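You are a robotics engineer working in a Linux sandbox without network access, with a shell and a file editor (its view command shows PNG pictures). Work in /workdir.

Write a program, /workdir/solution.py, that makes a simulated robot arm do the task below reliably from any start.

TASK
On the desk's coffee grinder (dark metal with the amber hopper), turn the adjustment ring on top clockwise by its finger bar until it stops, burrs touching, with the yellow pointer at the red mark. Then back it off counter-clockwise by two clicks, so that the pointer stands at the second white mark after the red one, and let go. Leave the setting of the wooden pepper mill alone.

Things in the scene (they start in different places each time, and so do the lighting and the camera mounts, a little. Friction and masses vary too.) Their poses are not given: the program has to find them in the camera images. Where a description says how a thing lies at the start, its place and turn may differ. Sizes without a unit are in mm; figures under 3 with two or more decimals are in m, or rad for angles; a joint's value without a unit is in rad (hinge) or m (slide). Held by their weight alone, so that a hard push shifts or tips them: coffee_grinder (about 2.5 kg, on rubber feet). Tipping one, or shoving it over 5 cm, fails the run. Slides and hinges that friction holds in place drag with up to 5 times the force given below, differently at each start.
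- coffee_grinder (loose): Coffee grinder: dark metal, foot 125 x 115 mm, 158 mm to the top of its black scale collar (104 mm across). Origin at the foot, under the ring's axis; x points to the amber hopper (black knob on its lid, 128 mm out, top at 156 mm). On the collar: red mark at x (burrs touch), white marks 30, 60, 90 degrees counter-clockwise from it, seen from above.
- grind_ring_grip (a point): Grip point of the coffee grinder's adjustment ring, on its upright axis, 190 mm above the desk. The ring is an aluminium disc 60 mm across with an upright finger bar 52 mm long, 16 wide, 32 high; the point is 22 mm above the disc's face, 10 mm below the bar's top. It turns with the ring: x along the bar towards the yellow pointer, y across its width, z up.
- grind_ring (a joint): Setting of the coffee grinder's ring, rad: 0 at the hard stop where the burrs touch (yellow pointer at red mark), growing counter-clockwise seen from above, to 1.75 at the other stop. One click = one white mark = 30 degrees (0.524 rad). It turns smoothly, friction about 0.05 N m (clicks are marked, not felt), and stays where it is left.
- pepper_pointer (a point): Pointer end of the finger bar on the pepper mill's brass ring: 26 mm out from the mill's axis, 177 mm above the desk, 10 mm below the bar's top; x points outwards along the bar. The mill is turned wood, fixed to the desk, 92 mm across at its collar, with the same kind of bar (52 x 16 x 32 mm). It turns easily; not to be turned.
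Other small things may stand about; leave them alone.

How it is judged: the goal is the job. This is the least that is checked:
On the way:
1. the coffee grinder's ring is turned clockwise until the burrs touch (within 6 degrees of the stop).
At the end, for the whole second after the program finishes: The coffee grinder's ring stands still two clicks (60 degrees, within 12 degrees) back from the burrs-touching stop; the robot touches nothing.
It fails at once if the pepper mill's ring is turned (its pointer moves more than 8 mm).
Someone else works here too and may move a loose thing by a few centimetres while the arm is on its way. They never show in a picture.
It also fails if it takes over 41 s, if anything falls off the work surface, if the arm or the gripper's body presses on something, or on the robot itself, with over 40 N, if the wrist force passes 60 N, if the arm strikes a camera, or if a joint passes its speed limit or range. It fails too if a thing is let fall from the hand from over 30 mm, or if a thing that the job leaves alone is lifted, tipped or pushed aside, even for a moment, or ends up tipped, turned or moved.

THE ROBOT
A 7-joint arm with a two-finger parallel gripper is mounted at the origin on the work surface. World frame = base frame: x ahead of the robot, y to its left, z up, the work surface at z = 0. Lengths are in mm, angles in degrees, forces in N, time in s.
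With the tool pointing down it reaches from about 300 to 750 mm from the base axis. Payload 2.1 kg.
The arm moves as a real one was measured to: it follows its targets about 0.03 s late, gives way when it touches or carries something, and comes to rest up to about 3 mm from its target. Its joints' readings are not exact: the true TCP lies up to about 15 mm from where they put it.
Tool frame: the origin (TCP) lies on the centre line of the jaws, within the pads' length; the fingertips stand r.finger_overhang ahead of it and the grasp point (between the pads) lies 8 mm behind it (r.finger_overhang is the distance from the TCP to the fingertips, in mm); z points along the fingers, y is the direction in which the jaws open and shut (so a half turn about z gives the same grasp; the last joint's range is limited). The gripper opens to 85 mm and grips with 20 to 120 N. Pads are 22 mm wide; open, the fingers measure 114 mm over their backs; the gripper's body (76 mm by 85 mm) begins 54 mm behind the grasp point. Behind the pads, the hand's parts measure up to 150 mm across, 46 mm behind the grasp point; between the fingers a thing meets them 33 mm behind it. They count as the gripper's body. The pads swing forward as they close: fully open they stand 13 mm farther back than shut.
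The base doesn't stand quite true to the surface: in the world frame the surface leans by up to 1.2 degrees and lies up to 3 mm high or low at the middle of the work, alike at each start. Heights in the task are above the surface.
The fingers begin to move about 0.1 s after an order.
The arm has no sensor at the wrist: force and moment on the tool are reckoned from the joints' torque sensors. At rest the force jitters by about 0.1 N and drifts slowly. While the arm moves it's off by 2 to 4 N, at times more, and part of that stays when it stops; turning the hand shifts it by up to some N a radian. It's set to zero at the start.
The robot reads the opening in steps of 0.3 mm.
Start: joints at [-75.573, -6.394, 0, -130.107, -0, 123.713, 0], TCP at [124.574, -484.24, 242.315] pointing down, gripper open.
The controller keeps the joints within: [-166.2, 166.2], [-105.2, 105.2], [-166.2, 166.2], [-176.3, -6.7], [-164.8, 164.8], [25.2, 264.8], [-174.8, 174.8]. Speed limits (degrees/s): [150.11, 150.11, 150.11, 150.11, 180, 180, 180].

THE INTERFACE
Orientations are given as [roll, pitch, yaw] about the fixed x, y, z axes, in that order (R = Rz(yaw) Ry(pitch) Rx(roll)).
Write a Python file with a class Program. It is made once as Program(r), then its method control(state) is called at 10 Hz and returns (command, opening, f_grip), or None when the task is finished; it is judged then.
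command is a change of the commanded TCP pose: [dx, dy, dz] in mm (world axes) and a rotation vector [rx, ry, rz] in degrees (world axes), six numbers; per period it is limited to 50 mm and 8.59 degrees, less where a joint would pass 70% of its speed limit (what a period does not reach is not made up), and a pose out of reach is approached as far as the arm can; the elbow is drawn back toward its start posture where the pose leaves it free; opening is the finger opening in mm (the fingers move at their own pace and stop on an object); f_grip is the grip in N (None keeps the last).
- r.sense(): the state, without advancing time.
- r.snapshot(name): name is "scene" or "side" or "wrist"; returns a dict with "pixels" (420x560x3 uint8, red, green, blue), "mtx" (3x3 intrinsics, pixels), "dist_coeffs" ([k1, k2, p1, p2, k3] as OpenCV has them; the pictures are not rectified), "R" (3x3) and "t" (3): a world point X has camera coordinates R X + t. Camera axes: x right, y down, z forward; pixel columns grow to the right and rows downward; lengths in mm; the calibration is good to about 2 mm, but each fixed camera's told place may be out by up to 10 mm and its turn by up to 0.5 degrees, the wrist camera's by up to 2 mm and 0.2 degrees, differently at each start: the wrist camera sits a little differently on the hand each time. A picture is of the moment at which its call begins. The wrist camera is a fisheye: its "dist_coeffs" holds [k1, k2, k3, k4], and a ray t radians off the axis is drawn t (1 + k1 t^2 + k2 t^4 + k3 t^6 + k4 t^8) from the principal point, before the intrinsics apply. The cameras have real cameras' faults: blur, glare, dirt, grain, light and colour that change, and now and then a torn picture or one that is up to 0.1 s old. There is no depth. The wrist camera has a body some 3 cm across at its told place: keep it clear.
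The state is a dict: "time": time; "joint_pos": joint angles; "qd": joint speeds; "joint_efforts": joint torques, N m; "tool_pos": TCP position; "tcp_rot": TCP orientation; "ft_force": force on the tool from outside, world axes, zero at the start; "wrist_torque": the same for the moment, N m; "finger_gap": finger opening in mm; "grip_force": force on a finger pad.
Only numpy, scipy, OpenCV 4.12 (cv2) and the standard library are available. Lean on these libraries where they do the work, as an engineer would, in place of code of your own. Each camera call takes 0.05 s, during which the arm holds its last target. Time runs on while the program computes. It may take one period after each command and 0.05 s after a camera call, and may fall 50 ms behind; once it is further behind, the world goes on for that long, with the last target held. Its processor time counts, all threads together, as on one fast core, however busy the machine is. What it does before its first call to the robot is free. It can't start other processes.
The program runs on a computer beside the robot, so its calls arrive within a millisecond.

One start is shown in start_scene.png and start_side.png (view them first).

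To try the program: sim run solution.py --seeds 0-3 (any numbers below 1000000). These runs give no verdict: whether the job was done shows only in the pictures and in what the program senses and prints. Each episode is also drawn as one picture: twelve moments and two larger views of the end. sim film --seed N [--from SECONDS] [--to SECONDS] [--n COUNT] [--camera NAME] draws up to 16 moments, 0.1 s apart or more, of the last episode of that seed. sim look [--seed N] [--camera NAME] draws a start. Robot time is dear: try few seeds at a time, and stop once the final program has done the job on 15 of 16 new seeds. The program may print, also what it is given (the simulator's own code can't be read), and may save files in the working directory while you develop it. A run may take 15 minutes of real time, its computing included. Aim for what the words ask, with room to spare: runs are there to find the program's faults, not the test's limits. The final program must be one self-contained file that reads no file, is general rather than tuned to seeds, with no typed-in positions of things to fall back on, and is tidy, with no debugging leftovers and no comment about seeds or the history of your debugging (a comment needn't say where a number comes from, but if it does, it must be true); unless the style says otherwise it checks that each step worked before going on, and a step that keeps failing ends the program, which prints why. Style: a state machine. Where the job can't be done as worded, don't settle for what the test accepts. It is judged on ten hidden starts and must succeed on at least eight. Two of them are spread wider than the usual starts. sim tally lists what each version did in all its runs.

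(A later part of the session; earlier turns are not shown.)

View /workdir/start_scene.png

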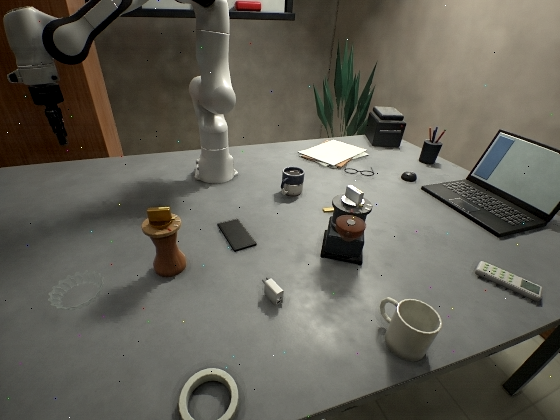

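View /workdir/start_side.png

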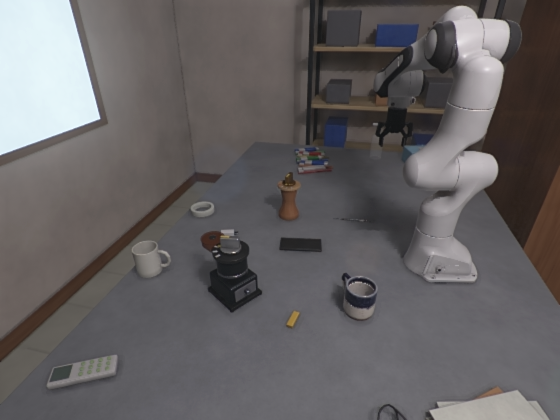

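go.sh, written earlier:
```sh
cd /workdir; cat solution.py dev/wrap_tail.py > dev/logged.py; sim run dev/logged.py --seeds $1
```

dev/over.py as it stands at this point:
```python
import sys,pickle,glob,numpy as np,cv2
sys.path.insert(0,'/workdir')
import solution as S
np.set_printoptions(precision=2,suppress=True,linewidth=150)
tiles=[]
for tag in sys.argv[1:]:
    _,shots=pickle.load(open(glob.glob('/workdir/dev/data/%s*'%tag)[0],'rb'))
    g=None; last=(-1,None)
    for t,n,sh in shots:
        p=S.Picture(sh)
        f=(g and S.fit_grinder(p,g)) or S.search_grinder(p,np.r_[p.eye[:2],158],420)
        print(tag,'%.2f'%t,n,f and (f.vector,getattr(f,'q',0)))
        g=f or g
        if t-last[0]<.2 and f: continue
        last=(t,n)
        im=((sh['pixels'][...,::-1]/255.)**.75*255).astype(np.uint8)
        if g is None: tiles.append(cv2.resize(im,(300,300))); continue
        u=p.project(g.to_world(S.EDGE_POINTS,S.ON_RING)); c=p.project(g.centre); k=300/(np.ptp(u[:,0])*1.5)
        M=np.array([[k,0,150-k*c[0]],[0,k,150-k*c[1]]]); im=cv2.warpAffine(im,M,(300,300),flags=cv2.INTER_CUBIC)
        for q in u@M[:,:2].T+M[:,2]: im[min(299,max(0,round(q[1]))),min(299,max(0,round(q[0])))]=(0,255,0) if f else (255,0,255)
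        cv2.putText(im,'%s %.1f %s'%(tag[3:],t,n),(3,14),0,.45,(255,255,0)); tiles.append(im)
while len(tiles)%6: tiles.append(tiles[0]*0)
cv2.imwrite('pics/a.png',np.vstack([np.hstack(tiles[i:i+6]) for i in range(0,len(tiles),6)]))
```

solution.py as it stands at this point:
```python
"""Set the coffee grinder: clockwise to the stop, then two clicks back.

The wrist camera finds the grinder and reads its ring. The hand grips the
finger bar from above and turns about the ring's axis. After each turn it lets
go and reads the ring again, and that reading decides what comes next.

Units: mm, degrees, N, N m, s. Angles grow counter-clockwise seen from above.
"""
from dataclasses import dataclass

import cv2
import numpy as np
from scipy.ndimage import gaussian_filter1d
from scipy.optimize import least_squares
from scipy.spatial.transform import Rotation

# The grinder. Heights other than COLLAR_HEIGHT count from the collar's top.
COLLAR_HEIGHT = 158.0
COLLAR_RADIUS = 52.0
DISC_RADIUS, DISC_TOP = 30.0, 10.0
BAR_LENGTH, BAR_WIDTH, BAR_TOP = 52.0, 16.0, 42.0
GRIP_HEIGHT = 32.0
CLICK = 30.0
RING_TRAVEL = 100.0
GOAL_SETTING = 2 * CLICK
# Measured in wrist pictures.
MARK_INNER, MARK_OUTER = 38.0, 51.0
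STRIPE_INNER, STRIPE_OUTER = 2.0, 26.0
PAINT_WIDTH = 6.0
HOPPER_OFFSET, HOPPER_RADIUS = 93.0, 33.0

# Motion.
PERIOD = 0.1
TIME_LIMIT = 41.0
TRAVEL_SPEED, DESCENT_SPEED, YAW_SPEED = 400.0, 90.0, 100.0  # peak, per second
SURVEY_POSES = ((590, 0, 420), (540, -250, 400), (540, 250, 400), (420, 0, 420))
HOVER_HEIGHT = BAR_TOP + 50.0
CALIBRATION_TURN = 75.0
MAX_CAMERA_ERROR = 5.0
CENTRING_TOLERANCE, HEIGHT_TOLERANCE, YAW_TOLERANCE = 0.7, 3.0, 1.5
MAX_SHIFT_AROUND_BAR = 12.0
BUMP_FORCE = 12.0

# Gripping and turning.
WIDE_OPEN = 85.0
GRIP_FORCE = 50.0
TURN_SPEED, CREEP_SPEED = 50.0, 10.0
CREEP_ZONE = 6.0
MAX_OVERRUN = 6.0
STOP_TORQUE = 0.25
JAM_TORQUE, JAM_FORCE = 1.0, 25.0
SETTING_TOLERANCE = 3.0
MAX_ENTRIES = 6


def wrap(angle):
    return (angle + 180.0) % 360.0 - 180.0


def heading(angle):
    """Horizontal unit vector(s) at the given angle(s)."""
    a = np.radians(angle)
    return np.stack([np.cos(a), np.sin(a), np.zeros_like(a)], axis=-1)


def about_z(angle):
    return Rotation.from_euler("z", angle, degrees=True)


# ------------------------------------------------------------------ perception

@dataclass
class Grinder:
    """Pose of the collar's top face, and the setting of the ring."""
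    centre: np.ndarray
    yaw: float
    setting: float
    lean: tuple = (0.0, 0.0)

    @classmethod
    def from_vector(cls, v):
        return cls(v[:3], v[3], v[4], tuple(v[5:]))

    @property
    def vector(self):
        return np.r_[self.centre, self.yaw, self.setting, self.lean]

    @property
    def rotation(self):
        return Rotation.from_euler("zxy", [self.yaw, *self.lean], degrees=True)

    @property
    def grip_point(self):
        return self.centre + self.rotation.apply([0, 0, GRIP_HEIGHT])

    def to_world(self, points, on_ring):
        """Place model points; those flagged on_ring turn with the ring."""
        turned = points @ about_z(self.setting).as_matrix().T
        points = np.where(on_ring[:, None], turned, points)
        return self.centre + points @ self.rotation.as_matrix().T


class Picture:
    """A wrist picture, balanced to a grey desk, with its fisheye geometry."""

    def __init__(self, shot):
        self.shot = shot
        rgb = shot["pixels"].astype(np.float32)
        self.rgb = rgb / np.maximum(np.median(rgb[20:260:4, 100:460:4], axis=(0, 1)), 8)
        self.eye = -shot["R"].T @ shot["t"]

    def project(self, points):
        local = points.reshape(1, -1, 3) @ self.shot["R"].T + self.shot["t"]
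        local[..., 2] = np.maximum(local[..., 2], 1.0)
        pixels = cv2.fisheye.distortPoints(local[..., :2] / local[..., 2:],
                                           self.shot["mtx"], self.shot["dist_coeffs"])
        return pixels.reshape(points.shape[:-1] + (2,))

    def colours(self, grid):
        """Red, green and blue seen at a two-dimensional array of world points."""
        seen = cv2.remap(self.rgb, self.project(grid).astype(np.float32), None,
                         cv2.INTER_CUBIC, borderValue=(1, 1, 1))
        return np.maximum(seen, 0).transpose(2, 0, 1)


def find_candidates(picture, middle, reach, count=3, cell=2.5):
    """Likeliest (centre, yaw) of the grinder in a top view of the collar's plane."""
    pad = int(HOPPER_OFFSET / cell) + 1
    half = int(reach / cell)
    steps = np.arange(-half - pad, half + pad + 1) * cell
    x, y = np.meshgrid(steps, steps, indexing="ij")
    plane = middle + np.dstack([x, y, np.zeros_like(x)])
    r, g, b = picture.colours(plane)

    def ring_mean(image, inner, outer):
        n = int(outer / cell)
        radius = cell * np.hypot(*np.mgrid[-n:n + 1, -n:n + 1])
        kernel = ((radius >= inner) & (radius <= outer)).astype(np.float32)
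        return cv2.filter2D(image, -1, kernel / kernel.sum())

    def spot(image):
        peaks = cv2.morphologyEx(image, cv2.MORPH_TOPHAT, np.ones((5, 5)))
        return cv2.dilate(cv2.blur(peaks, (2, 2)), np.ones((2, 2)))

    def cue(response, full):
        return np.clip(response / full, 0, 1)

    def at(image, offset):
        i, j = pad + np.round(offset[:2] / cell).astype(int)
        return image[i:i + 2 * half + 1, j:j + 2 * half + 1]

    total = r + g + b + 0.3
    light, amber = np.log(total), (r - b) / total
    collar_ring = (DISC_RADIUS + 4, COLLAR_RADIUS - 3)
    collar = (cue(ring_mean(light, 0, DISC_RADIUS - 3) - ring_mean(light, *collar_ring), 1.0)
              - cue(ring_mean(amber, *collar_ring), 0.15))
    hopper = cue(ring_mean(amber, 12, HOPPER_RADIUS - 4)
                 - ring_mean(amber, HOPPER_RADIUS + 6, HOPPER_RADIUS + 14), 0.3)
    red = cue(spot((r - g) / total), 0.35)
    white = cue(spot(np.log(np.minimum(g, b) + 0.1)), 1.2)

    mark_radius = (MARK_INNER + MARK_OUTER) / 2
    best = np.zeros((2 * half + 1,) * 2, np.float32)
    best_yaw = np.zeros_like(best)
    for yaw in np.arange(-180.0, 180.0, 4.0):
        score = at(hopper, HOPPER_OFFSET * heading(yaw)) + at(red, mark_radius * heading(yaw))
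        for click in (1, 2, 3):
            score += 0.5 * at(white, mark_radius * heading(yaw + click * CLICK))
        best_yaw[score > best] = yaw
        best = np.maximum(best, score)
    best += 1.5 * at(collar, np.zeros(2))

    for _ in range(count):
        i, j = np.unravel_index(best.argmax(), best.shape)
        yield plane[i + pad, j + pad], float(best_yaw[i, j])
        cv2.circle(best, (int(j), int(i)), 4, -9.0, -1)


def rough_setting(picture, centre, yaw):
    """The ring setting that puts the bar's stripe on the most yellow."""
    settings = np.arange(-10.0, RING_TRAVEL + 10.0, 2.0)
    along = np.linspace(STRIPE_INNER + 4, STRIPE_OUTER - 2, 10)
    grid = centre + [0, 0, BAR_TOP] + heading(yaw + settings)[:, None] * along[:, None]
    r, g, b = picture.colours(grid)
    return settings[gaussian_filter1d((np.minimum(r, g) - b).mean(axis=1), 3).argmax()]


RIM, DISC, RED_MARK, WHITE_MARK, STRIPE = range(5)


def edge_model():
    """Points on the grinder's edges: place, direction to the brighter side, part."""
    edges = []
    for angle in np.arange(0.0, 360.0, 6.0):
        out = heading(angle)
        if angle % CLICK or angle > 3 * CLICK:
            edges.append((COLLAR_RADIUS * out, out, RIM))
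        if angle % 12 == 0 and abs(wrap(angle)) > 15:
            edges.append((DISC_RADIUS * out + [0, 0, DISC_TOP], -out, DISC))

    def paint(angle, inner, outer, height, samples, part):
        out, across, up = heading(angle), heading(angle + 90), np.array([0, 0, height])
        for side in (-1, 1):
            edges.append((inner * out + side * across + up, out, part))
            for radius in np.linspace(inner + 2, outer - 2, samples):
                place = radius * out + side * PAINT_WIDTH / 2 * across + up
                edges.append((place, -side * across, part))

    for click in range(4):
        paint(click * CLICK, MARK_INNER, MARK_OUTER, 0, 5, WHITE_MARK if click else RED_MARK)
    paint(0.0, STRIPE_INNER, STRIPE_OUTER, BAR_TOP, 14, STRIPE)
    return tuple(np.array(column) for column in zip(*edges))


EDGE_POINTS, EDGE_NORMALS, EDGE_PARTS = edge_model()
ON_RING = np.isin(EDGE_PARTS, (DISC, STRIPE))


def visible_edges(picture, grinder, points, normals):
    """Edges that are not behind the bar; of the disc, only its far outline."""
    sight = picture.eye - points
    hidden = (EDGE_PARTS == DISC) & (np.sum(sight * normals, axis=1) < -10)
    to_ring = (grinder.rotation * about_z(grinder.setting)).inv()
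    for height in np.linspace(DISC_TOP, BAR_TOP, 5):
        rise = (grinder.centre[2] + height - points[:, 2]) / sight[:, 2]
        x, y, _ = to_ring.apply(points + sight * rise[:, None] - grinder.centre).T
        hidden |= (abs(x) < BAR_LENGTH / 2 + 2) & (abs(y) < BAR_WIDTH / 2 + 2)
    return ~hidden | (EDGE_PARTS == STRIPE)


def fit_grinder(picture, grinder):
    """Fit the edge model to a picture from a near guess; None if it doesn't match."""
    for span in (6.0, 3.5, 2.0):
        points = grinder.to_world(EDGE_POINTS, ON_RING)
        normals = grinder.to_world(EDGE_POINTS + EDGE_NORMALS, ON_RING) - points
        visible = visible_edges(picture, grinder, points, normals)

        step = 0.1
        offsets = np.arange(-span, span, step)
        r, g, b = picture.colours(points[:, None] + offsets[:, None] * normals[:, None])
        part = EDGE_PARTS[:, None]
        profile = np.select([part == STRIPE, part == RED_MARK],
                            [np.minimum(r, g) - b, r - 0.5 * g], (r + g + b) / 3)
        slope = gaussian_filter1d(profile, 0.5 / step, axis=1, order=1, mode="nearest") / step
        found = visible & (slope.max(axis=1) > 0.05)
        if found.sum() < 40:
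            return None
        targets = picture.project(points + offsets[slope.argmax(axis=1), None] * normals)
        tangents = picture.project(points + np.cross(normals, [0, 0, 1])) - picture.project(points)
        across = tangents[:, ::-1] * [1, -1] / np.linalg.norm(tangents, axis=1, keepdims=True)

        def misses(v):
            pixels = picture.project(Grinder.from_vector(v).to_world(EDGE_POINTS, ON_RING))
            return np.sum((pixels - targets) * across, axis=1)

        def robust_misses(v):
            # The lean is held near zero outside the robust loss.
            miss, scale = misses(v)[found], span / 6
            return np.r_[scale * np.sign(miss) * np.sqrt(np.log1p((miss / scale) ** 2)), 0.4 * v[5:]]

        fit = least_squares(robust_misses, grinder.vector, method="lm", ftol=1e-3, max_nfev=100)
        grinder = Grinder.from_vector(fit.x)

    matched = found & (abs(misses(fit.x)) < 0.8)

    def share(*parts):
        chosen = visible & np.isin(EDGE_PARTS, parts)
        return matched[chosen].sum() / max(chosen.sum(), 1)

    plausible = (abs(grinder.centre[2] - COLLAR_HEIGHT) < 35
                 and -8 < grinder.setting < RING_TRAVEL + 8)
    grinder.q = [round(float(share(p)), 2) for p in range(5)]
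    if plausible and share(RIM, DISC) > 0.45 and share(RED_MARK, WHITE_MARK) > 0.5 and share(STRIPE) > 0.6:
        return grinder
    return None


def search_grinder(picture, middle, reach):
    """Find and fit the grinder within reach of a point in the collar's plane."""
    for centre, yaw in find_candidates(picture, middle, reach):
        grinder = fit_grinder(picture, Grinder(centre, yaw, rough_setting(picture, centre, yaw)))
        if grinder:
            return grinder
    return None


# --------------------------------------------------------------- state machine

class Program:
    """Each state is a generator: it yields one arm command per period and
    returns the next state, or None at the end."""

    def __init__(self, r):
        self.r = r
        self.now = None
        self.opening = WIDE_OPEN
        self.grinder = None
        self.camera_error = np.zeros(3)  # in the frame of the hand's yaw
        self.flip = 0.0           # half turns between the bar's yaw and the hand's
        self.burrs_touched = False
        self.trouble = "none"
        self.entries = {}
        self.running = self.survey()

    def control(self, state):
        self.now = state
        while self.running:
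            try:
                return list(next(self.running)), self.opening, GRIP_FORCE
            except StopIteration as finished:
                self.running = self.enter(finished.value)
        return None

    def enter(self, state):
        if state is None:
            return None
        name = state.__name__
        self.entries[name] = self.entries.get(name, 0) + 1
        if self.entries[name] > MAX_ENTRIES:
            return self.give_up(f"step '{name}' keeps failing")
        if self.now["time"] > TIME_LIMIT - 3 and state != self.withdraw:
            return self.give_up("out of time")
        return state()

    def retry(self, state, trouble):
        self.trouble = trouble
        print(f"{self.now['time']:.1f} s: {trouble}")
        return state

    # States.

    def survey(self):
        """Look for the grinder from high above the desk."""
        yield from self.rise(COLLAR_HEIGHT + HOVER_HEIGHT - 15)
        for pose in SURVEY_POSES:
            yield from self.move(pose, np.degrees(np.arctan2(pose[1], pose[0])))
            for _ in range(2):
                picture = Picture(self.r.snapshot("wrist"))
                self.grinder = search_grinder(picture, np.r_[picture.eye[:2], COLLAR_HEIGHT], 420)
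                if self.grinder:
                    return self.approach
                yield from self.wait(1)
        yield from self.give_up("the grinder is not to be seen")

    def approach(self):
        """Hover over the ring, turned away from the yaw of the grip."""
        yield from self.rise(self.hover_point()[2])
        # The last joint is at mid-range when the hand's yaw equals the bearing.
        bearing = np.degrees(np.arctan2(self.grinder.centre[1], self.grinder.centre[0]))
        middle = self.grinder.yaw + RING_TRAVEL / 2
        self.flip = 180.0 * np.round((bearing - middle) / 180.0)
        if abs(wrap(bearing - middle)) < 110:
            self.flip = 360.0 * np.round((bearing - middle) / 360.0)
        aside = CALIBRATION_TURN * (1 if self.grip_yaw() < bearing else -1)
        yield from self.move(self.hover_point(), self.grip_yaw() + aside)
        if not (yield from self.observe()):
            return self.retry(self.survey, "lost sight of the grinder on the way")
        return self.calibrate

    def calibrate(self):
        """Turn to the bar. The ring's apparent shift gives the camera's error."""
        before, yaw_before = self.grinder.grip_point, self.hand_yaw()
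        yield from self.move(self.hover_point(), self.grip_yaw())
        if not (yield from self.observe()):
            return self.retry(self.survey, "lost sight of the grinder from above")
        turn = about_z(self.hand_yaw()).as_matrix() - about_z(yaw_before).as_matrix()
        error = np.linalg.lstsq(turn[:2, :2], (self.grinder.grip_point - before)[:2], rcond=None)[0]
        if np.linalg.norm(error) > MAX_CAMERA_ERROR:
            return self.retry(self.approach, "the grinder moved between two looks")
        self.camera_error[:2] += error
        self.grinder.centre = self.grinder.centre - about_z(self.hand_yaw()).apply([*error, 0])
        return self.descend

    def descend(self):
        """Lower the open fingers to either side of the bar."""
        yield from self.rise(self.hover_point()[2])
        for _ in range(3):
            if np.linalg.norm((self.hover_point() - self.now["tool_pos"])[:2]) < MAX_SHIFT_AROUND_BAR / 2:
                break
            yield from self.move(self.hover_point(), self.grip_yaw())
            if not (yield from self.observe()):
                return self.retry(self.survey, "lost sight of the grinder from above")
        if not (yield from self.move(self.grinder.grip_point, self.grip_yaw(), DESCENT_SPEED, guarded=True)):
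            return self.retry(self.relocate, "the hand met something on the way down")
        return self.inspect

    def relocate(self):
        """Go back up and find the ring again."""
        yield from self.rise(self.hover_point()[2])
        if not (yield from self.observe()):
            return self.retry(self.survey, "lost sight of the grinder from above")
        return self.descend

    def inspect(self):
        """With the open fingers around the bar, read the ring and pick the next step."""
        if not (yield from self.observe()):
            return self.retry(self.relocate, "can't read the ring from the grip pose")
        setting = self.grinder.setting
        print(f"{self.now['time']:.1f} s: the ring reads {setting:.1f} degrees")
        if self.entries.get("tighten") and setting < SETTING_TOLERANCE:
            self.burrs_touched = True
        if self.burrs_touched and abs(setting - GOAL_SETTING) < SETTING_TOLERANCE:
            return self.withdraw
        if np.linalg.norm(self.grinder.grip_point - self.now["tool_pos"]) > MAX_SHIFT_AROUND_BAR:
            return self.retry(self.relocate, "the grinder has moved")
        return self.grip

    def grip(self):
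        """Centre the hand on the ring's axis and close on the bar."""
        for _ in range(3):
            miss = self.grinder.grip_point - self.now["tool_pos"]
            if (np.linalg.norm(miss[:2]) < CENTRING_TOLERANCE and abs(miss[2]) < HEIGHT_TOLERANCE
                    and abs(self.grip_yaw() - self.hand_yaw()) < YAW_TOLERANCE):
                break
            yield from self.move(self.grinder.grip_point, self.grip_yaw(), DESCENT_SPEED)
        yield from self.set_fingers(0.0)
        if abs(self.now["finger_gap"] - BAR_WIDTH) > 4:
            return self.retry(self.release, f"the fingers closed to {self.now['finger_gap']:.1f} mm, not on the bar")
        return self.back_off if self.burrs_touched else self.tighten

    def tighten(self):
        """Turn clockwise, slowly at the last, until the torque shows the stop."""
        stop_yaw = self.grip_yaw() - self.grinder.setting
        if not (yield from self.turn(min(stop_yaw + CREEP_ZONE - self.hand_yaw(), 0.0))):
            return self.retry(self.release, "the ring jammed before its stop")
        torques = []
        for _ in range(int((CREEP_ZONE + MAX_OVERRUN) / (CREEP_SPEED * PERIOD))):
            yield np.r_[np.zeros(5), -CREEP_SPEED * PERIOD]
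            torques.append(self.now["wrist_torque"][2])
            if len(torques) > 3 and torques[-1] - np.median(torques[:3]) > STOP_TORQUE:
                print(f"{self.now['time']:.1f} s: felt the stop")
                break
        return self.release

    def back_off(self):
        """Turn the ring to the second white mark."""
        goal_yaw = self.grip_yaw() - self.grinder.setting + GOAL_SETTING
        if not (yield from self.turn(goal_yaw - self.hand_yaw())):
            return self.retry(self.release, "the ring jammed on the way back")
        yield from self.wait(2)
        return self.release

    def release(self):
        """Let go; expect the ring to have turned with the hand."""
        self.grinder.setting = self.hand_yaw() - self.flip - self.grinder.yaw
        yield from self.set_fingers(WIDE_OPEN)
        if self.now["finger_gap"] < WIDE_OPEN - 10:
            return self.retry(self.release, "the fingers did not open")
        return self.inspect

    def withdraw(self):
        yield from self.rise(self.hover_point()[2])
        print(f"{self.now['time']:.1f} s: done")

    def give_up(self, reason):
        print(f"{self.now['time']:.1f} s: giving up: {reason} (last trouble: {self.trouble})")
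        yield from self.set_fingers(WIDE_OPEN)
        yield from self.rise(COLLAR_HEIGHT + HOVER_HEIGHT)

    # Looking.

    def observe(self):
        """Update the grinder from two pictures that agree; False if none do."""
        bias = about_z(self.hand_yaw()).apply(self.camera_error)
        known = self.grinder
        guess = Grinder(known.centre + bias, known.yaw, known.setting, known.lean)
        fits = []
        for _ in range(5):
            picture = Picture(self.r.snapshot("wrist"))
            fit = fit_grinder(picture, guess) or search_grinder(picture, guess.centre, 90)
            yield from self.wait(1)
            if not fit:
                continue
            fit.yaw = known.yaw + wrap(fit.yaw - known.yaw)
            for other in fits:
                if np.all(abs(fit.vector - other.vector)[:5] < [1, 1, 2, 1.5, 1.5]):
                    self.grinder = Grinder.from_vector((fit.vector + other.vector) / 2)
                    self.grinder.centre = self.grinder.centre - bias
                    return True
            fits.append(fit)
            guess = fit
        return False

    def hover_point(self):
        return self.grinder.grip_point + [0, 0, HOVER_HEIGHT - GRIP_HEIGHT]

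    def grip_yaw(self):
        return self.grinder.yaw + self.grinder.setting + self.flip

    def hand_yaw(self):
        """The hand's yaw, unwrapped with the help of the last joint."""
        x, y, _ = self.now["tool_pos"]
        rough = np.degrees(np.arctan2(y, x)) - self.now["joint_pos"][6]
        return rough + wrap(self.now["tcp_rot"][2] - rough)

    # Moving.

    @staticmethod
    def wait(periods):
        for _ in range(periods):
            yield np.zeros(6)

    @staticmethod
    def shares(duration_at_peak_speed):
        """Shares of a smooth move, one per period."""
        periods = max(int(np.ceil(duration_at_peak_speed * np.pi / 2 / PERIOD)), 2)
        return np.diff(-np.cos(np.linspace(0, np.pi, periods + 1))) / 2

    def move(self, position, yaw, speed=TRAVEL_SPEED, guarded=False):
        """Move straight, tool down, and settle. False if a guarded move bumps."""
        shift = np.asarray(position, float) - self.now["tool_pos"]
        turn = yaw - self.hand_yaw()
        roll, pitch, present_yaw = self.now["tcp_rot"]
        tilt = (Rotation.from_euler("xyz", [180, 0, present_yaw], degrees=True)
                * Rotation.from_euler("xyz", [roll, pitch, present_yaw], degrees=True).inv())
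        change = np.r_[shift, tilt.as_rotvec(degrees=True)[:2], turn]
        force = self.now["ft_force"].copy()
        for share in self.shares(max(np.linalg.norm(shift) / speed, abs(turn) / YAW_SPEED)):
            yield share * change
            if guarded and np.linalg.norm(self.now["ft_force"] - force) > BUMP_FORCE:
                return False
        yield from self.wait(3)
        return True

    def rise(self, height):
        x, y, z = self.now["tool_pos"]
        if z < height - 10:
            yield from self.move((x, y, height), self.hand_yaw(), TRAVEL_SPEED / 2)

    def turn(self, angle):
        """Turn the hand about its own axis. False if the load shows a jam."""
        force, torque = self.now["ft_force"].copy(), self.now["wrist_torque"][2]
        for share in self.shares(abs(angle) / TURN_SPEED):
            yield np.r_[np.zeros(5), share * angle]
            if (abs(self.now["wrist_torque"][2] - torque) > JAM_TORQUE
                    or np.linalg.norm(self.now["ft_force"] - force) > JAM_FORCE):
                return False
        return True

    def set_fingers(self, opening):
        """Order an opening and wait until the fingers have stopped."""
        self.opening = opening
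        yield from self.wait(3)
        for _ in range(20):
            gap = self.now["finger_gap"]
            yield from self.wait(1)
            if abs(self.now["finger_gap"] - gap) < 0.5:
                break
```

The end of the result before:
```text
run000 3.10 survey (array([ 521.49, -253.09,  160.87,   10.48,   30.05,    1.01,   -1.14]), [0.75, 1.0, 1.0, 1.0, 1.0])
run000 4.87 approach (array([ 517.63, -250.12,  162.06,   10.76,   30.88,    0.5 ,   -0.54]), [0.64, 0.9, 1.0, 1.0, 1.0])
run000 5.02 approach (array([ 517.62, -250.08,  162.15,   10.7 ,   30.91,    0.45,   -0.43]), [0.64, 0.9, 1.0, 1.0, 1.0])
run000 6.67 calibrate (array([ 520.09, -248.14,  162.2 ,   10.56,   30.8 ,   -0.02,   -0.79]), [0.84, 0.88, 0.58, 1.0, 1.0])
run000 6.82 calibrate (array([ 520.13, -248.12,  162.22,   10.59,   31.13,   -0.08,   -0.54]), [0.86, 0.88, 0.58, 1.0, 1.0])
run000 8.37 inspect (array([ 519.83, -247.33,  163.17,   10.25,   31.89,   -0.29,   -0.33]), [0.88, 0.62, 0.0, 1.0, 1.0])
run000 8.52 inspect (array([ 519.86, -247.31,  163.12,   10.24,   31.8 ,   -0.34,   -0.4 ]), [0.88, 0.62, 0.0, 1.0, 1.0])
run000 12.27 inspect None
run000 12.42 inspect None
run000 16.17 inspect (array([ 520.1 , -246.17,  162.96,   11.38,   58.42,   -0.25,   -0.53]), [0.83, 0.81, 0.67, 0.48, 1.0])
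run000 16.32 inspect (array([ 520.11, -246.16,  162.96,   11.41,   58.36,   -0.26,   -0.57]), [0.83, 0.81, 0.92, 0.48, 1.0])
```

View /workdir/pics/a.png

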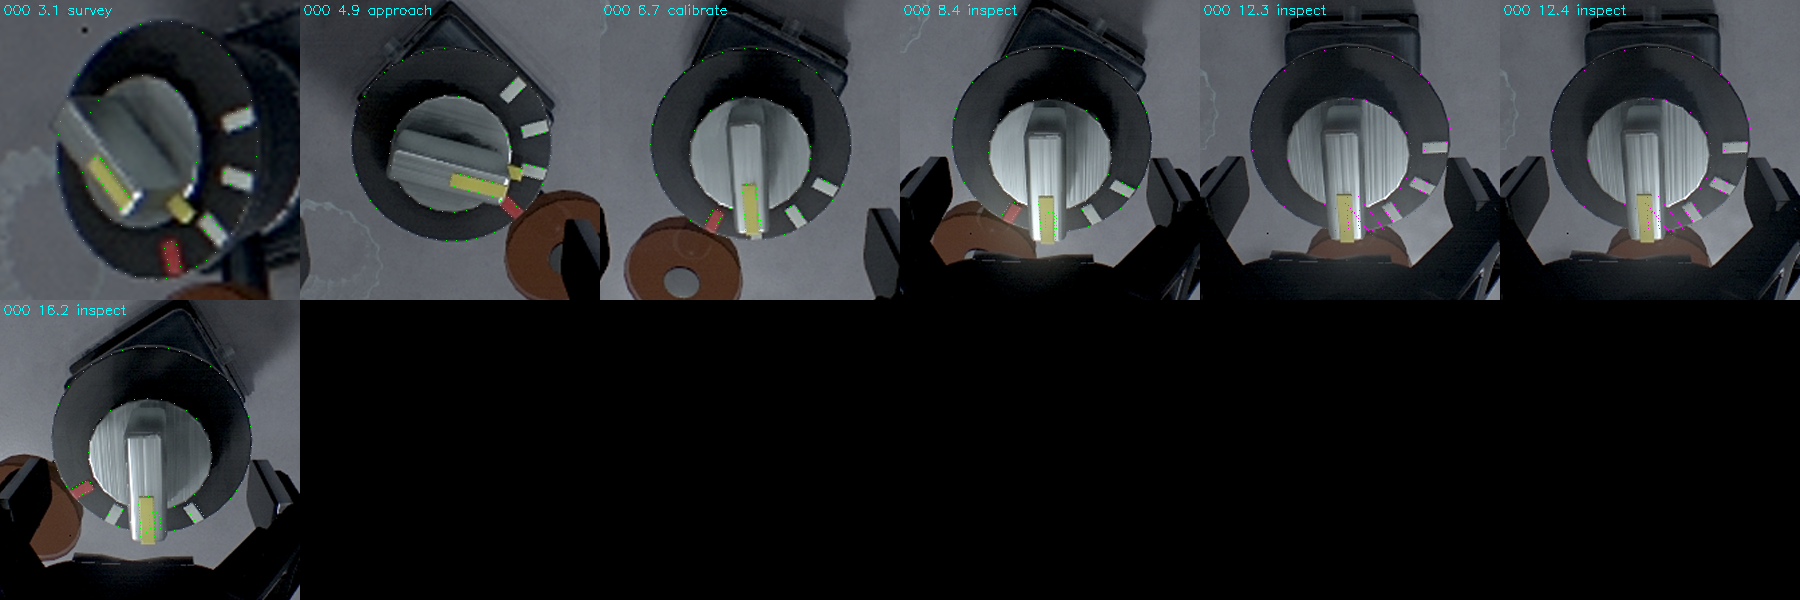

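```bash
cd /workdir; cat > dev/geo.py <<'E'
import sys,pickle,glob,numpy as np,cv2
sys.path.insert(0,'/workdir')
import solution as S
from scipy.optimize import least_squares
from scipy.ndimage import gaussian_filter1d
np.set_printoptions(precision=2,suppress=True,linewidth=150)
_,shots=pickle.load(open(glob.glob('/workdir/dev/data/run000*')[0],'rb'))
sh=[s[2] for s in shots[1::2]]+[d['wrist'] for d in pickle.load(open('dev/data/p1.pkl','rb'))[3:8]]
obs=[];ims=[]
for s in sh:
    p=S.Picture(s); c=np.array([519.5,-248,162.]); g=S.fit_grinder(p,S.Grinder(c,10.6,S.rough_setting(p,c,10.6)))
    P=g.to_world(S.EDGE_POINTS,S.ON_RING); N=g.to_world(S.EDGE_POINTS+S.EDGE_NORMALS,S.ON_RING)-P
    vis=S.visible_edges(p,g,P,N); o=np.arange(-2.5,2.5,.05); r,gg,b=p.colours(P[:,None]+o[:,None]*N[:,None]); part=S.EDGE_PARTS[:,None]
    pr=np.select([part==4,part==2],[np.minimum(r,gg)-b,r-.5*gg],(r+gg+b)/3); sl=gaussian_filter1d(pr,10,axis=1,order=1,mode='nearest')/.05
    ok=vis&(sl.max(1)>.05); T=P+o[sl.argmax(1),None]*N; obs.append((p,g,ok,T))
    print(g.vector,[np.round(np.median(o[sl.argmax(1)][ok&(S.EDGE_PARTS==k)]),2) for k in range(5)])
    st=np.arange(-20,58,.15); X,Y=np.meshgrid(st,st[::-1]); G=g.centre+np.dstack([X,Y,0*X])@g.rotation.as_matrix().T
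    im=np.clip(p.colours(G).transpose(1,2,0)[...,::-1]*100,0,255).astype(np.uint8).copy()
    for q,k in zip(S.EDGE_POINTS,S.EDGE_PARTS):
        if k in(0,2,3): cv2.circle(im,(int((q[0]+20)/.15),int((58-q[1])/.15)),1,(0,255,0),-1)
    ims.append(im)
cv2.imwrite('pics/a.png',np.vstack([np.hstack(ims[:3]),np.hstack(ims[3:6])]))
def model(e):
    P=S.EDGE_POINTS.copy(); k=S.EDGE_PARTS; n=S.EDGE_NORMALS
    m=(k==2)|(k==3); P[m,2]+=e[0]; P[m]+=e[1]*n[m]; P[k==1]+=e[2]*n[k==1]; P[k==1,2]+=e[3]; P[k==4,2]+=e[4]; P[k==4]+=e[5]*n[k==4]
    return P
def res(x):
    P0=model(x[:6]); out=[]
    for i,(p,g,ok,T) in enumerate(obs):
        v=x[6+7*i:13+7*i]; h=S.Grinder.from_vector(v); P=h.to_world(P0,S.ON_RING); N=h.to_world(P0+S.EDGE_NORMALS,S.ON_RING)-P
        d=T-p.eye; Q=p.eye+d*((P[:,2]-p.eye[2])/d[:,2])[:,None]
        out+= [np.sum((Q-P)*N,1)[ok],.3*v[5:]]
    return np.concatenate(out)
x0=np.r_[np.zeros(6),np.concatenate([o[1].vector for o in obs])]
r=least_squares(res,x0,loss='cauchy',f_scale=.3); print(r.x[:6]); print(r.x[6:].reshape(-1,7)); print(np.median(abs(res(x0))),np.median(abs(r.fun)))
E
python3 dev/geo.py
```

View /workdir/pics/a.png

```text
[ 517.63 -250.09  162.11   10.77   30.83    0.5    -0.55] [np.float64(0.05), np.float64(0.5), np.float64(-0.45), np.float64(-0.1), np.float64(-0.1)]
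[ 520.07 -248.14  162.25   10.56   30.77   -0.04   -0.76] [np.float64(-0.0), np.float64(0.45), np.float64(0.42), np.float64(-0.1), np.float64(-0.0)]
[ 519.83 -247.32  163.14   10.24   31.85   -0.32   -0.34] [np.float64(-0.0), np.float64(0.5), np.float64(0.97), np.float64(-0.08), np.float64(0.1)]
[ 519.16 -248.34  163.14    9.83    0.95   -0.19   -0.33] [np.float64(-0.0), np.float64(0.45), np.float64(nan), np.float64(-0.0), np.float64(-0.0)]
[ 520.1  -246.16  162.94   11.41   58.32   -0.27   -0.54] [np.float64(-0.0), np.float64(0.4), np.float64(0.4), np.float64(-0.0), np.float64(-0.0)]
[ 519.34 -250.49  161.55   10.65   30.85   -0.09   -0.2 ] [np.float64(0.05), np.float64(0.3), np.float64(-0.03), np.float64(-0.15), np.float64(-0.15)]
[ 519.04 -249.8   162.34   10.61   30.65    0.25   -0.52] [np.float64(0.05), np.float64(0.32), np.float64(0.02), np.float64(-0.15), np.float64(-0.05)]
[ 520.25 -247.27  161.7    10.98   30.56   -0.07   -0.92] [np.float64(0.12), np.float64(0.3), np.float64(-0.0), np.float64(-0.1), np.float64(-0.05)]
[ 520.13 -246.96  162.12   10.96   30.43   -0.21   -0.93] [np.float64(0.1), np.float64(0.35), np.float64(0.25), np.float64(-0.05), np.float64(-0.05)]
[ 518.51 -249.65  161.63   10.94   30.33   -0.11   -0.55] [np.float64(0.05), np.float64(0.35), np.float64(-0.18), np.float64(-0.1), np.float64(-0.05)]
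[ 2.01 -0.11  0.46  0.37  0.27 -0.03]
[[ 517.73 -250.07  161.9    11.31   30.01    0.     -0.18]
 [ 520.03 -248.22  162.3    11.1    30.38   -0.2    -0.58]
 [ 519.9  -247.32  162.98   11.15   30.78   -0.35   -0.46]
 [ 519.18 -248.39  163.     10.73   -0.08   -0.31   -0.44]
 [ 520.06 -246.16  162.84   11.     58.79   -0.3    -0.5 ]
 [ 519.27 -250.46  161.85   10.96   30.41   -0.51    0.17]
 [ 519.06 -249.7   162.59   11.05   30.07   -0.17   -0.18]
 [ 520.19 -247.5   162.23   10.98   30.66   -0.18   -0.84]
 [ 520.09 -247.11  162.33   11.01   30.44   -0.36   -0.8 ]
 [ 518.61 -249.53  161.9    11.06   30.26   -0.4    -0.21]]
0.15008896146108802 0.12326702950284608
numpy/_core/fromnumeric.py:3860: RuntimeWarning: Mean of empty slice.
  return _methods._mean(a, axis=axis, dtype=dtype,
numpy/_core/_methods.py:144: RuntimeWarning: invalid value encountered in scalar divide
  ret = ret.dtype.type(ret / rcount)
```

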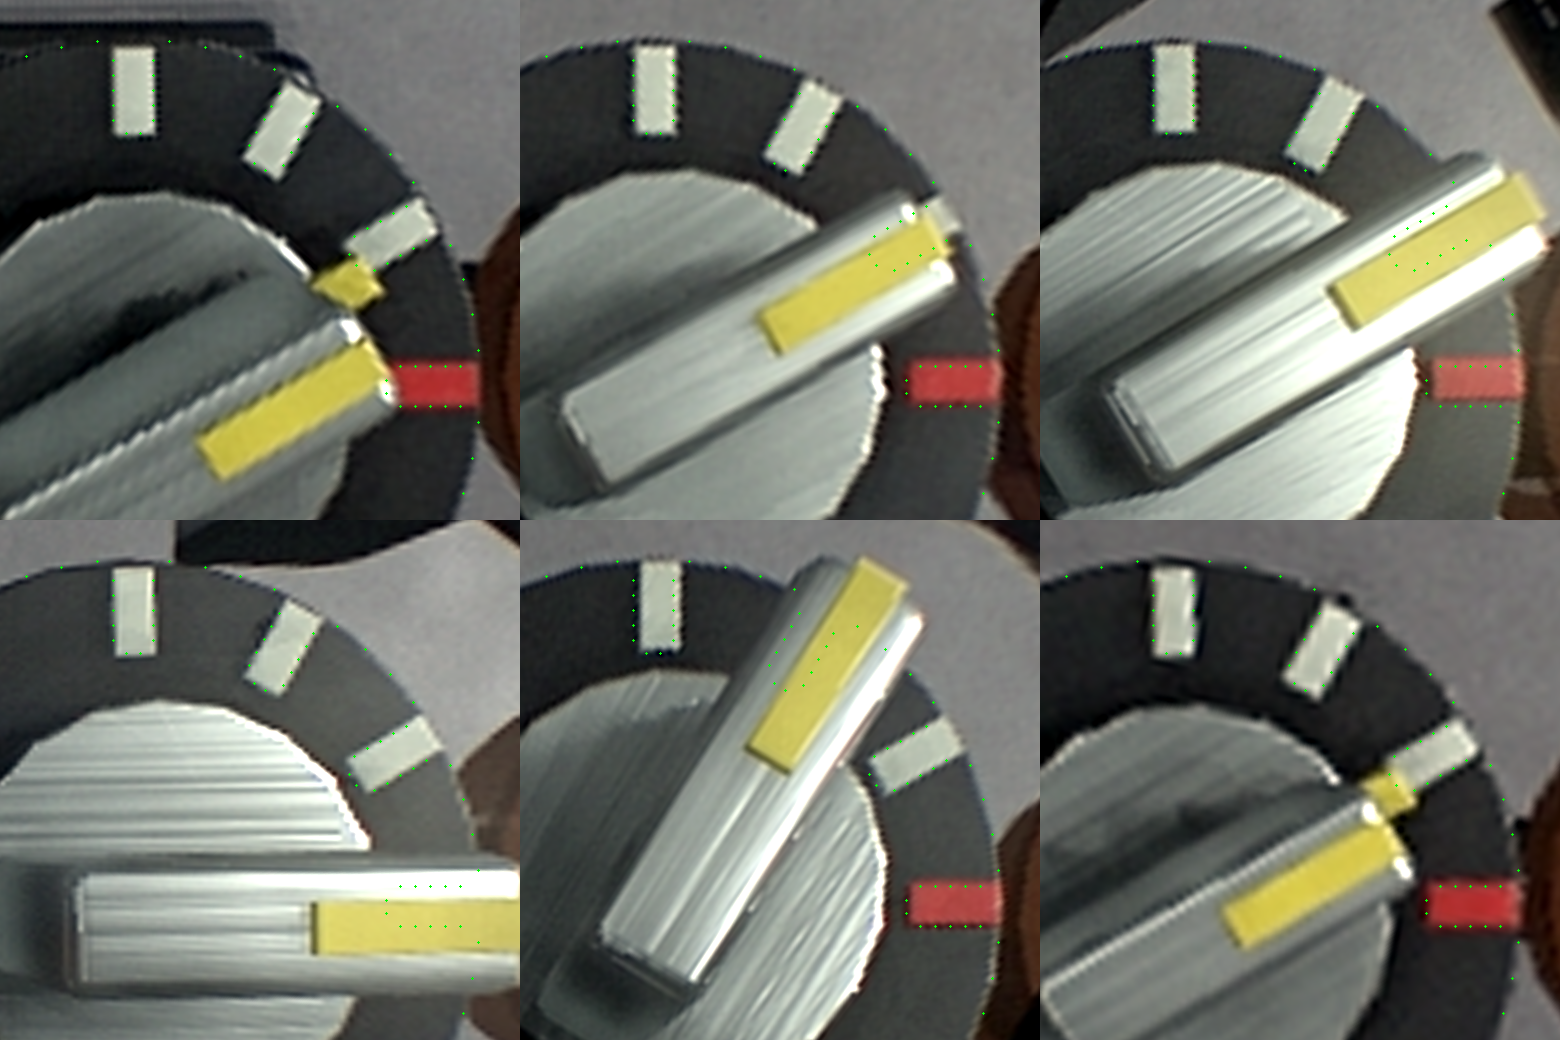

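```bash
cd /workdir; python3 - <<'E'
s=open('solution.py').read()
def rep(a,b):
    global s
    assert s.count(a)==1,a
    s=s.replace(a,b)
rep("MARK_INNER, MARK_OUTER = 38.0, 51.0","MARK_INNER, MARK_OUTER, MARK_TOP = 38.0, 51.0, 2.0\nDISC_OUTLINE = 29.5")
rep("MARK_INNER, MARK_OUTER, 0, 5,","MARK_INNER, MARK_OUTER, MARK_TOP, 5,")
rep("edges.append((DISC_RADIUS * out","edges.append((DISC_OUTLINE * out")
rep("r - 0.5 * g]","r - g]")
rep("""    def share(*parts):
        chosen = visible & np.isin(EDGE_PARTS, parts)
        return matched[chosen].sum() / max(chosen.sum(), 1)

    plausible = (abs(grinder.centre[2] - COLLAR_HEIGHT) < 35
                 and -8 < grinder.setting < RING_TRAVEL + 8)
    grinder.q = [round(float(share(p)), 2) for p in range(5)]
    if plausible and share(RIM, DISC) > 0.45 and share(RED_MARK, WHITE_MARK) > 0.5 and share(STRIPE) > 0.6:
        return grinder
    return None
""","""    def share(*parts):
        \"\"\"Share of the parts' edges that match; parts behind the bar pass.\"\"\"
        chosen = visible & np.isin(EDGE_PARTS, parts)
        return matched[chosen].mean() if chosen.sum() >= 6 else 1.0

    plausible = (abs(grinder.centre[2] - COLLAR_HEIGHT) < 35
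                 and -8 < grinder.setting < RING_TRAVEL + 8)
    matches = (share(RIM, DISC) > 0.45 and share(RED_MARK) > 0.2
               and share(WHITE_MARK) > 0.5 and share(STRIPE) > 0.6)
    return grinder if plausible and matches else None
""")
rep("""        if abs(wrap(bearing - middle)) < 110:
            self.flip = 360.0 * np.round((bearing - middle) / 360.0)
""","")
rep("""        torques = []
        for _ in range(int((CREEP_ZONE + MAX_OVERRUN) / (CREEP_SPEED * PERIOD))):
            yield np.r_[np.zeros(5), -CREEP_SPEED * PERIOD]
            torques.append(self.now["wrist_torque"][2])
            if len(torques) > 3 and torques[-1] - np.median(torques[:3]) > STOP_TORQUE:
                print(f"{self.now['time']:.1f} s: felt the stop")
                break
        return self.release
""","""        step = CREEP_SPEED * PERIOD
        torques = []
        for _ in range(round((self.hand_yaw() - stop_yaw + MAX_OVERRUN) / step)):
            yield np.r_[np.zeros(5), -step]
            torques.append(self.now["wrist_torque"][2])
            if torques[-1] - np.median(torques[:4]) > STOP_TORQUE:
                self.say("felt the stop")
                break
        self.tightened = True
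        return self.release
""")
rep("MAX_OVERRUN = 6.0\nSTOP_TORQUE = 0.25","MAX_OVERRUN = 4.0\nSTOP_TORQUE = 0.3")
rep("SETTING_TOLERANCE = 3.0","STOP_TOLERANCE, SETTING_TOLERANCE = 2.0, 3.0")
rep("""if self.entries.get("tighten") and setting < SETTING_TOLERANCE:""","if self.tightened and setting < STOP_TOLERANCE:")
rep("        self.burrs_touched = False\n","        self.tightened = False\n        self.burrs_touched = False\n")
rep("""        print(f"{self.now['time']:.1f} s: {trouble}")
        return state
""","""        self.say(trouble)
        return state

    def say(self, text):
        print(f"{self.now['time']:.1f} s: {text}")
""")
rep("""print(f"{self.now['time']:.1f} s: the ring reads""",'self.say(f"the ring reads')
rep("""print(f"{self.now['time']:.1f} s: done")""",'self.say("done")')
rep("""print(f"{self.now['time']:.1f} s: giving up""",'self.say(f"giving up')
rep("for _ in range(5):\n            picture","for _ in range(8):\n            picture")
open('solution.py','w').write(s)
t=open('dev/over.py').read()
t=t.replace("import solution as S","""import types
S=types.ModuleType('S'); sys.modules['S']=S
exec(open('/workdir/solution.py').read().replace("    return grinder if plausible","    grinder.q=np.array([share(k) for k in range(5)])\\n    return grinder if plausible"),S.__dict__)""")
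t=t.replace("f=(g and S.fit_grinder(p,g)) or","f=(g and S.fit_grinder(p,S.Grinder(g.centre,g.yaw,S.rough_setting(p,g.centre,g.yaw)))) or")
t=t.replace("        print(tag,","        if not(t-last[0]<.2 and f): print(tag,")
open('dev/over.py','w').write(t)
E
sh dev/go.sh 2-5
```

```text
seed 2: ran (20.92 s, 0.07 s of it while the program computed)
  peaks (forces smoothed over 0.04 s; joint_speed as a share of its limit): {'wrist_N': 3.68, 'joint_speed': 0.49}
  printed:
      [3.1] approach g [499.56 216.69 164.45 -39.62  62.53  -0.1   -1.02] tcp [590.64  -1.2  419.09] yaw -0.1 gap 85.1 cam [0. 0.]
      [5.4] calibrate g [497.38 223.55 165.97 -41.02  64.23  -0.02  -1.39] tcp [498.5  216.85 257.46] yaw 94.8 gap 85.1 cam [0. 0.]
      [7.2] descend g [497.09 221.63 165.82 -40.63  64.13   0.69  -1.12] tcp [495.95 223.5  257.78] yaw 24.7 gap 85.1 cam [ 2.3  -0.33]
      [8.6] inspect g [497.09 221.63 165.82 -40.63  64.13   0.69  -1.12] tcp [496.79 221.27 197.91] yaw 23.5 gap 85.1 cam [ 2.3  -0.33]
    8.9 s: the ring reads 64.2 degrees
      [8.9] grip g [496.4  222.08 166.56 -40.65  64.23   0.71  -0.87] tcp [496.82 221.18 197.89] yaw 23.5 gap 85.1 cam [ 2.3  -0.33]
      [10.6] tighten g [496.4  222.08 166.56 -40.65  64.23   0.71  -0.87] tcp [495.83 221.83 198.79] yaw 23.5 gap 15.1 cam [ 2.3  -0.33]
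    13.3 s: felt the stop
      [13.3] release g [496.4  222.08 166.56 -40.65  64.23   0.71  -0.87] tcp [495.85 222.62 198.83] yaw -42.0 gap 15.1 cam [ 2.3  -0.33]
      [14.1] inspect g [496.4  222.08 166.56 -40.65  -1.34   0.71  -0.87] tcp [495.34 222.35 198.25] yaw -42.6 gap 85.1 cam [ 2.3  -0.33]
    14.4 s: the ring reads -0.4 degrees
      [14.4] grip g [496.38 222.64 166.62 -40.71  -0.42   0.69  -1.09] tcp [495.34 222.35 198.25] yaw -42.6 gap 85.1 cam [ 2.3  -0.33]
      [15.6] back_off g [496.38 222.64 166.62 -40.71  -0.42   0.69  -1.09] tcp [495.89 222.49 198.74] yaw -41.2 gap 15.1 cam [ 2.3  -0.33]
      [17.7] release g [496.38 222.64 166.62 -40.71  -0.42   0.69  -1.09] tcp [496.06 221.88 198.73] yaw 19.2 gap 15.1 cam [ 2.3  -0.33]
      [18.5] inspect g [496.38 222.64 166.62 -40.71  59.93   0.69  -1.09] tcp [495.86 221.78 198.59] yaw 19.3 gap 85.1 cam [ 2.3  -0.33]
    18.8 s: the ring reads 59.8 degrees
      [18.8] withdraw g [496.32 222.2  166.72 -40.81  59.82   0.64  -0.74] tcp [495.91 221.65 198.59] yaw 19.3 gap 85.1 cam [ 2.3  -0.33]
    19.6 s: done
      [19.6] end g [496.32 222.2  166.72 -40.81  59.82   0.64  -0.74] tcp [495.92 221.3  258.83] yaw 19.3 gap 85.1 cam [ 2.3  -0.33]
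    run003_694
seed 3: ran (19.12 s, 0.07 s of it while the program computed)
  peaks (forces smoothed over 0.04 s; joint_speed as a share of its limit): {'wrist_N': 4.41, 'joint_speed': 0.46}
  printed:
      [3.1] approach g [ 409.78 -168.46  159.51   -2.72   34.73    0.08   -1.13] tcp [590.64  -1.2  419.09] yaw -0.1 gap 85.1 cam [0. 0.]
      [5.0] calibrate g [ 408.48 -165.85  162.5    -2.3    34.58    0.26   -0.65] tcp [ 408.93 -167.91  252.01] yaw -42.9 gap 85.1 cam [0. 0.]
      [6.8] descend g [ 408.41 -164.86  162.21   -2.6    34.67   -0.3    -0.86] tcp [ 408.89 -166.87  254.63] yaw 29.0 gap 85.1 cam [ 1.02 -0.83]
      [8.2] inspect g [ 408.41 -164.86  162.21   -2.6    34.67   -0.3    -0.86] tcp [ 406.54 -164.32  194.8 ] yaw 32.1 gap 85.1 cam [ 1.02 -0.83]
    8.5 s: the ring reads 34.7 degrees
      [8.5] grip g [ 408.03 -164.21  163.07   -2.56   34.73   -0.46   -0.43] tcp [ 406.54 -164.32  194.81] yaw 32.1 gap 85.1 cam [ 1.02 -0.83]
      [9.7] tighten g [ 408.03 -164.21  163.07   -2.56   34.73   -0.46   -0.43] tcp [ 407.77 -164.24  195.34] yaw 32.2 gap 14.8 cam [ 1.02 -0.83]
    11.5 s: felt the stop
      [11.5] release g [ 408.03 -164.21  163.07   -2.56   34.73   -0.46   -0.43] tcp [ 407.73 -163.85  195.33] yaw -3.8 gap 14.8 cam [ 1.02 -0.83]
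      [12.3] inspect g [ 408.03 -164.21  163.07   -2.56   -1.25   -0.46   -0.43] tcp [ 407.52 -163.83  195.  ] yaw -4.5 gap 85.1 cam [ 1.02 -0.83]
    12.6 s: the ring reads -0.2 degrees
      [12.6] grip g [ 408.08 -163.84  162.94   -2.68   -0.15   -0.23   -0.8 ] tcp [ 407.56 -163.73  195.  ] yaw -4.5 gap 85.1 cam [ 1.02 -0.83]
      [13.8] back_off g [ 408.08 -163.84  162.94   -2.68   -0.15   -0.23   -0.8 ] tcp [ 407.77 -163.77  195.23] yaw -2.9 gap 14.8 cam [ 1.02 -0.83]
      [15.9] release g [ 408.08 -163.84  162.94   -2.68   -0.15   -0.23   -0.8 ] tcp [ 408.06 -164.32  195.21] yaw 57.2 gap 14.8 cam [ 1.02 -0.83]
      [16.7] inspect g [ 408.08 -163.84  162.94   -2.68   59.85   -0.23   -0.8 ] tcp [ 408.03 -163.98  194.9 ] yaw 57.3 gap 85.1 cam [ 1.02 -0.83]
    17.0 s: the ring reads 59.7 degrees
      [17.0] withdraw g [ 408.18 -164.36  163.39   -2.74   59.7    -0.48   -0.57] tcp [ 408.04 -163.95  194.92] yaw 57.3 gap 85.1 cam [ 1.02 -0.83]
    17.8 s: done
      [17.8] end g [ 408.18 -164.36  163.39   -2.74   59.7    -0.48   -0.57] tcp [ 408.21 -164.05  255.02] yaw 57.3 gap 85.1 cam [ 1.02 -0.83]
    run001_714
seed 4: ran (19.67 s, 0.12 s of it while the program computed)
  peaks (forces smoothed over 0.04 s; joint_speed as a share of its limit): {'wrist_N': 3.22, 'joint_speed': 0.47}
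  printed:
      [3.1] approach g [596.55 294.46 165.04 -25.01  56.14  -0.14  -0.96] tcp [590.64  -1.2  419.09] yaw -0.1 gap 85.1 cam [0. 0.]
      [5.3] calibrate g [597.12 299.88 166.02 -25.64  57.84   1.15  -1.24] tcp [595.83 294.45 257.17] yaw -43.9 gap 85.1 cam [0. 0.]
      [7.1] descend g [597.04 300.57 166.27 -26.    57.84   0.57  -1.22] tcp [596.81 299.27 257.79] yaw 28.6 gap 85.1 cam [ 0.75 -0.69]
      [8.5] inspect g [597.04 300.57 166.27 -26.    57.84   0.57  -1.22] tcp [595.76 299.97 198.73] yaw 31.8 gap 85.1 cam [ 0.75 -0.69]
    8.8 s: the ring reads 58.0 degrees
      [8.8] grip g [596.13 301.02 167.27 -26.08  58.     0.59  -0.81] tcp [595.84 299.99 198.52] yaw 31.8 gap 85.1 cam [ 0.75 -0.69]
      [10.0] tighten g [596.13 301.02 167.27 -26.08  58.     0.59  -0.81] tcp [595.89 300.81 199.53] yaw 31.9 gap 15.1 cam [ 0.75 -0.69]
    12.5 s: felt the stop
      [12.5] release g [596.13 301.02 167.27 -26.08  58.     0.59  -0.81] tcp [595.8  301.57 199.64] yaw -27.4 gap 15.1 cam [ 0.75 -0.69]
      [13.3] inspect g [596.13 301.02 167.27 -26.08  -1.31   0.59  -0.81] tcp [595.49 301.45 199.29] yaw -28.0 gap 85.1 cam [ 0.75 -0.69]
    13.6 s: the ring reads -0.7 degrees
      [13.6] grip g [596.08 301.73 167.26 -26.49  -0.73   0.56  -1.01] tcp [595.49 301.43 199.28] yaw -28.0 gap 85.1 cam [ 0.75 -0.69]
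      [14.3] back_off g [596.08 301.73 167.26 -26.49  -0.73   0.56  -1.01] tcp [595.57 301.62 199.47] yaw -27.9 gap 15.1 cam [ 0.75 -0.69]
      [16.5] release g [596.08 301.73 167.26 -26.49  -0.73   0.56  -1.01] tcp [595.83 300.57 199.4 ] yaw 33.2 gap 15.1 cam [ 0.75 -0.69]
      [17.3] inspect g [596.08 301.73 167.26 -26.49  59.7    0.56  -1.01] tcp [595.86 300.76 199.28] yaw 33.3 gap 85.1 cam [ 0.75 -0.69]
    17.6 s: the ring reads 60.2 degrees
      [17.6] withdraw g [596.15 301.11 167.28 -26.75  60.19   0.63  -0.87] tcp [595.88 300.78 199.27] yaw 33.3 gap 85.1 cam [ 0.75 -0.69]
    18.4 s: done
      [18.4] end g [596.15 301.11 167.28 -26.75  60.19   0.63  -0.87] tcp [595.89 300.78 259.24] yaw 33.3 gap 85.1 cam [ 0.75 -0.69]
    run002_694
seed 5: ran (21.35 s)
  peaks (forces smoothed over 0.04 s; joint_speed as a share of its limit): {'wrist_N': 3.75, 'joint_speed': 0.48}
  printed:
      [3.1] approach g [ 569.03 -111.76  162.11  -25.31   82.14    0.17   -0.41] tcp [590.64  -1.2  419.09] yaw -0.1 gap 85.1 cam [0. 0.]
      [4.5] calibrate g [ 567.96 -110.22  162.23  -24.67   82.72    0.63   -0.46] tcp [ 568.32 -111.7   254.97] yaw -18.1 gap 85.1 cam [0. 0.]
      [6.3] descend g [ 568.42 -110.56  162.39  -24.98   82.91   -0.18   -0.65] tcp [ 568.11 -111.02  254.32] yaw 54.3 gap 85.1 cam [-0.31 -0.22]
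      [7.8] inspect g [ 568.42 -110.56  162.39  -24.98   82.91   -0.18   -0.65] tcp [ 567.55 -110.31  194.44] yaw 57.9 gap 85.1 cam [-0.31 -0.22]
    8.1 s: the ring reads 82.9 degrees
      [8.1] grip g [ 568.14 -109.82  163.14  -25.     82.89   -0.4    -0.55] tcp [ 567.54 -110.32  194.4 ] yaw 57.9 gap 85.1 cam [-0.31 -0.22]
      [9.2] tighten g [ 568.14 -109.82  163.14  -25.     82.89   -0.4    -0.55] tcp [ 568.11 -109.63  194.78] yaw 57.9 gap 15.1 cam [-0.31 -0.22]
    11.3 s: the ring jammed before its stop
      [11.3] release g [ 568.14 -109.82  163.14  -25.     82.89   -0.4    -0.55] tcp [ 568.07 -109.    194.8 ] yaw -13.6 gap 15.1 cam [-0.31 -0.22]
      [12.2] inspect g [ 568.14 -109.82  163.14  -25.     11.36   -0.4    -0.55] tcp [ 568.12 -108.86  194.64] yaw -14.2 gap 85.1 cam [-0.31 -0.22]
    12.4 s: the ring reads 10.8 degrees
      [12.4] grip g [ 567.94 -108.94  163.11  -24.99   10.8     0.13   -0.53] tcp [ 568.11 -108.86  194.63] yaw -14.2 gap 85.1 cam [-0.31 -0.22]
      [13.2] tighten g [ 567.94 -108.94  163.11  -24.99   10.8     0.13   -0.53] tcp [ 568.07 -109.11  194.82] yaw -14.2 gap 15.1 cam [-0.31 -0.22]
    14.2 s: felt the stop
      [14.2] release g [ 567.94 -108.94  163.11  -24.99   10.8     0.13   -0.53] tcp [ 568.07 -109.06  194.82] yaw -26.4 gap 15.1 cam [-0.31 -0.22]
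      [14.9] inspect g [ 567.94 -108.94  163.11  -24.99   -1.42    0.13   -0.53] tcp [ 567.87 -108.85  194.54] yaw -27.0 gap 85.1 cam [-0.31 -0.22]
    15.2 s: the ring reads -0.3 degrees
      [15.2] grip g [ 568.03 -108.88  162.89  -25.78   -0.3     0.02   -0.74] tcp [ 567.88 -108.81  194.53] yaw -27.0 gap 85.1 cam [-0.31 -0.22]
      [15.9] back_off g [ 568.03 -108.88  162.89  -25.78   -0.3     0.02   -0.74] tcp [ 567.85 -108.96  194.74] yaw -26.9 gap 15.1 cam [-0.31 -0.22]
      [18.1] release g [ 568.03 -108.88  162.89  -25.78   -0.3     0.02   -0.74] tcp [ 567.85 -109.71  194.74] yaw 34.0 gap 15.1 cam [-0.31 -0.22]
      [18.9] inspect g [ 568.03 -108.88  162.89  -25.78   59.75    0.02   -0.74] tcp [ 567.93 -109.63  194.75] yaw 34.0 gap 85.1 cam [-0.31 -0.22]
    19.2 s: the ring reads 60.6 degrees
      [19.2] withdraw g [ 567.94 -109.59  163.18  -25.92   60.59    0.05   -0.58] tcp [ 567.92 -109.64  194.74] yaw 34.0 gap 85.1 cam [-0.31 -0.22]
    20.1 s: done
      [20.1] end g [ 567.94 -109.59  163.18  -25.92   60.59    0.05   -0.58] tcp [ 568.05 -109.69  254.98] yaw 34.0 gap 85.1 cam [-0.31 -0.22]
    run004_694
seed 2 drawn, picture: /workdir/pics/film_7_2.png
seed 3 drawn, picture: /workdir/pics/film_7_3.png
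seed 4 drawn, picture: /workdir/pics/film_7_4.png
seed 5 drawn, picture: /workdir/pics/film_7_5.png
4 run
```

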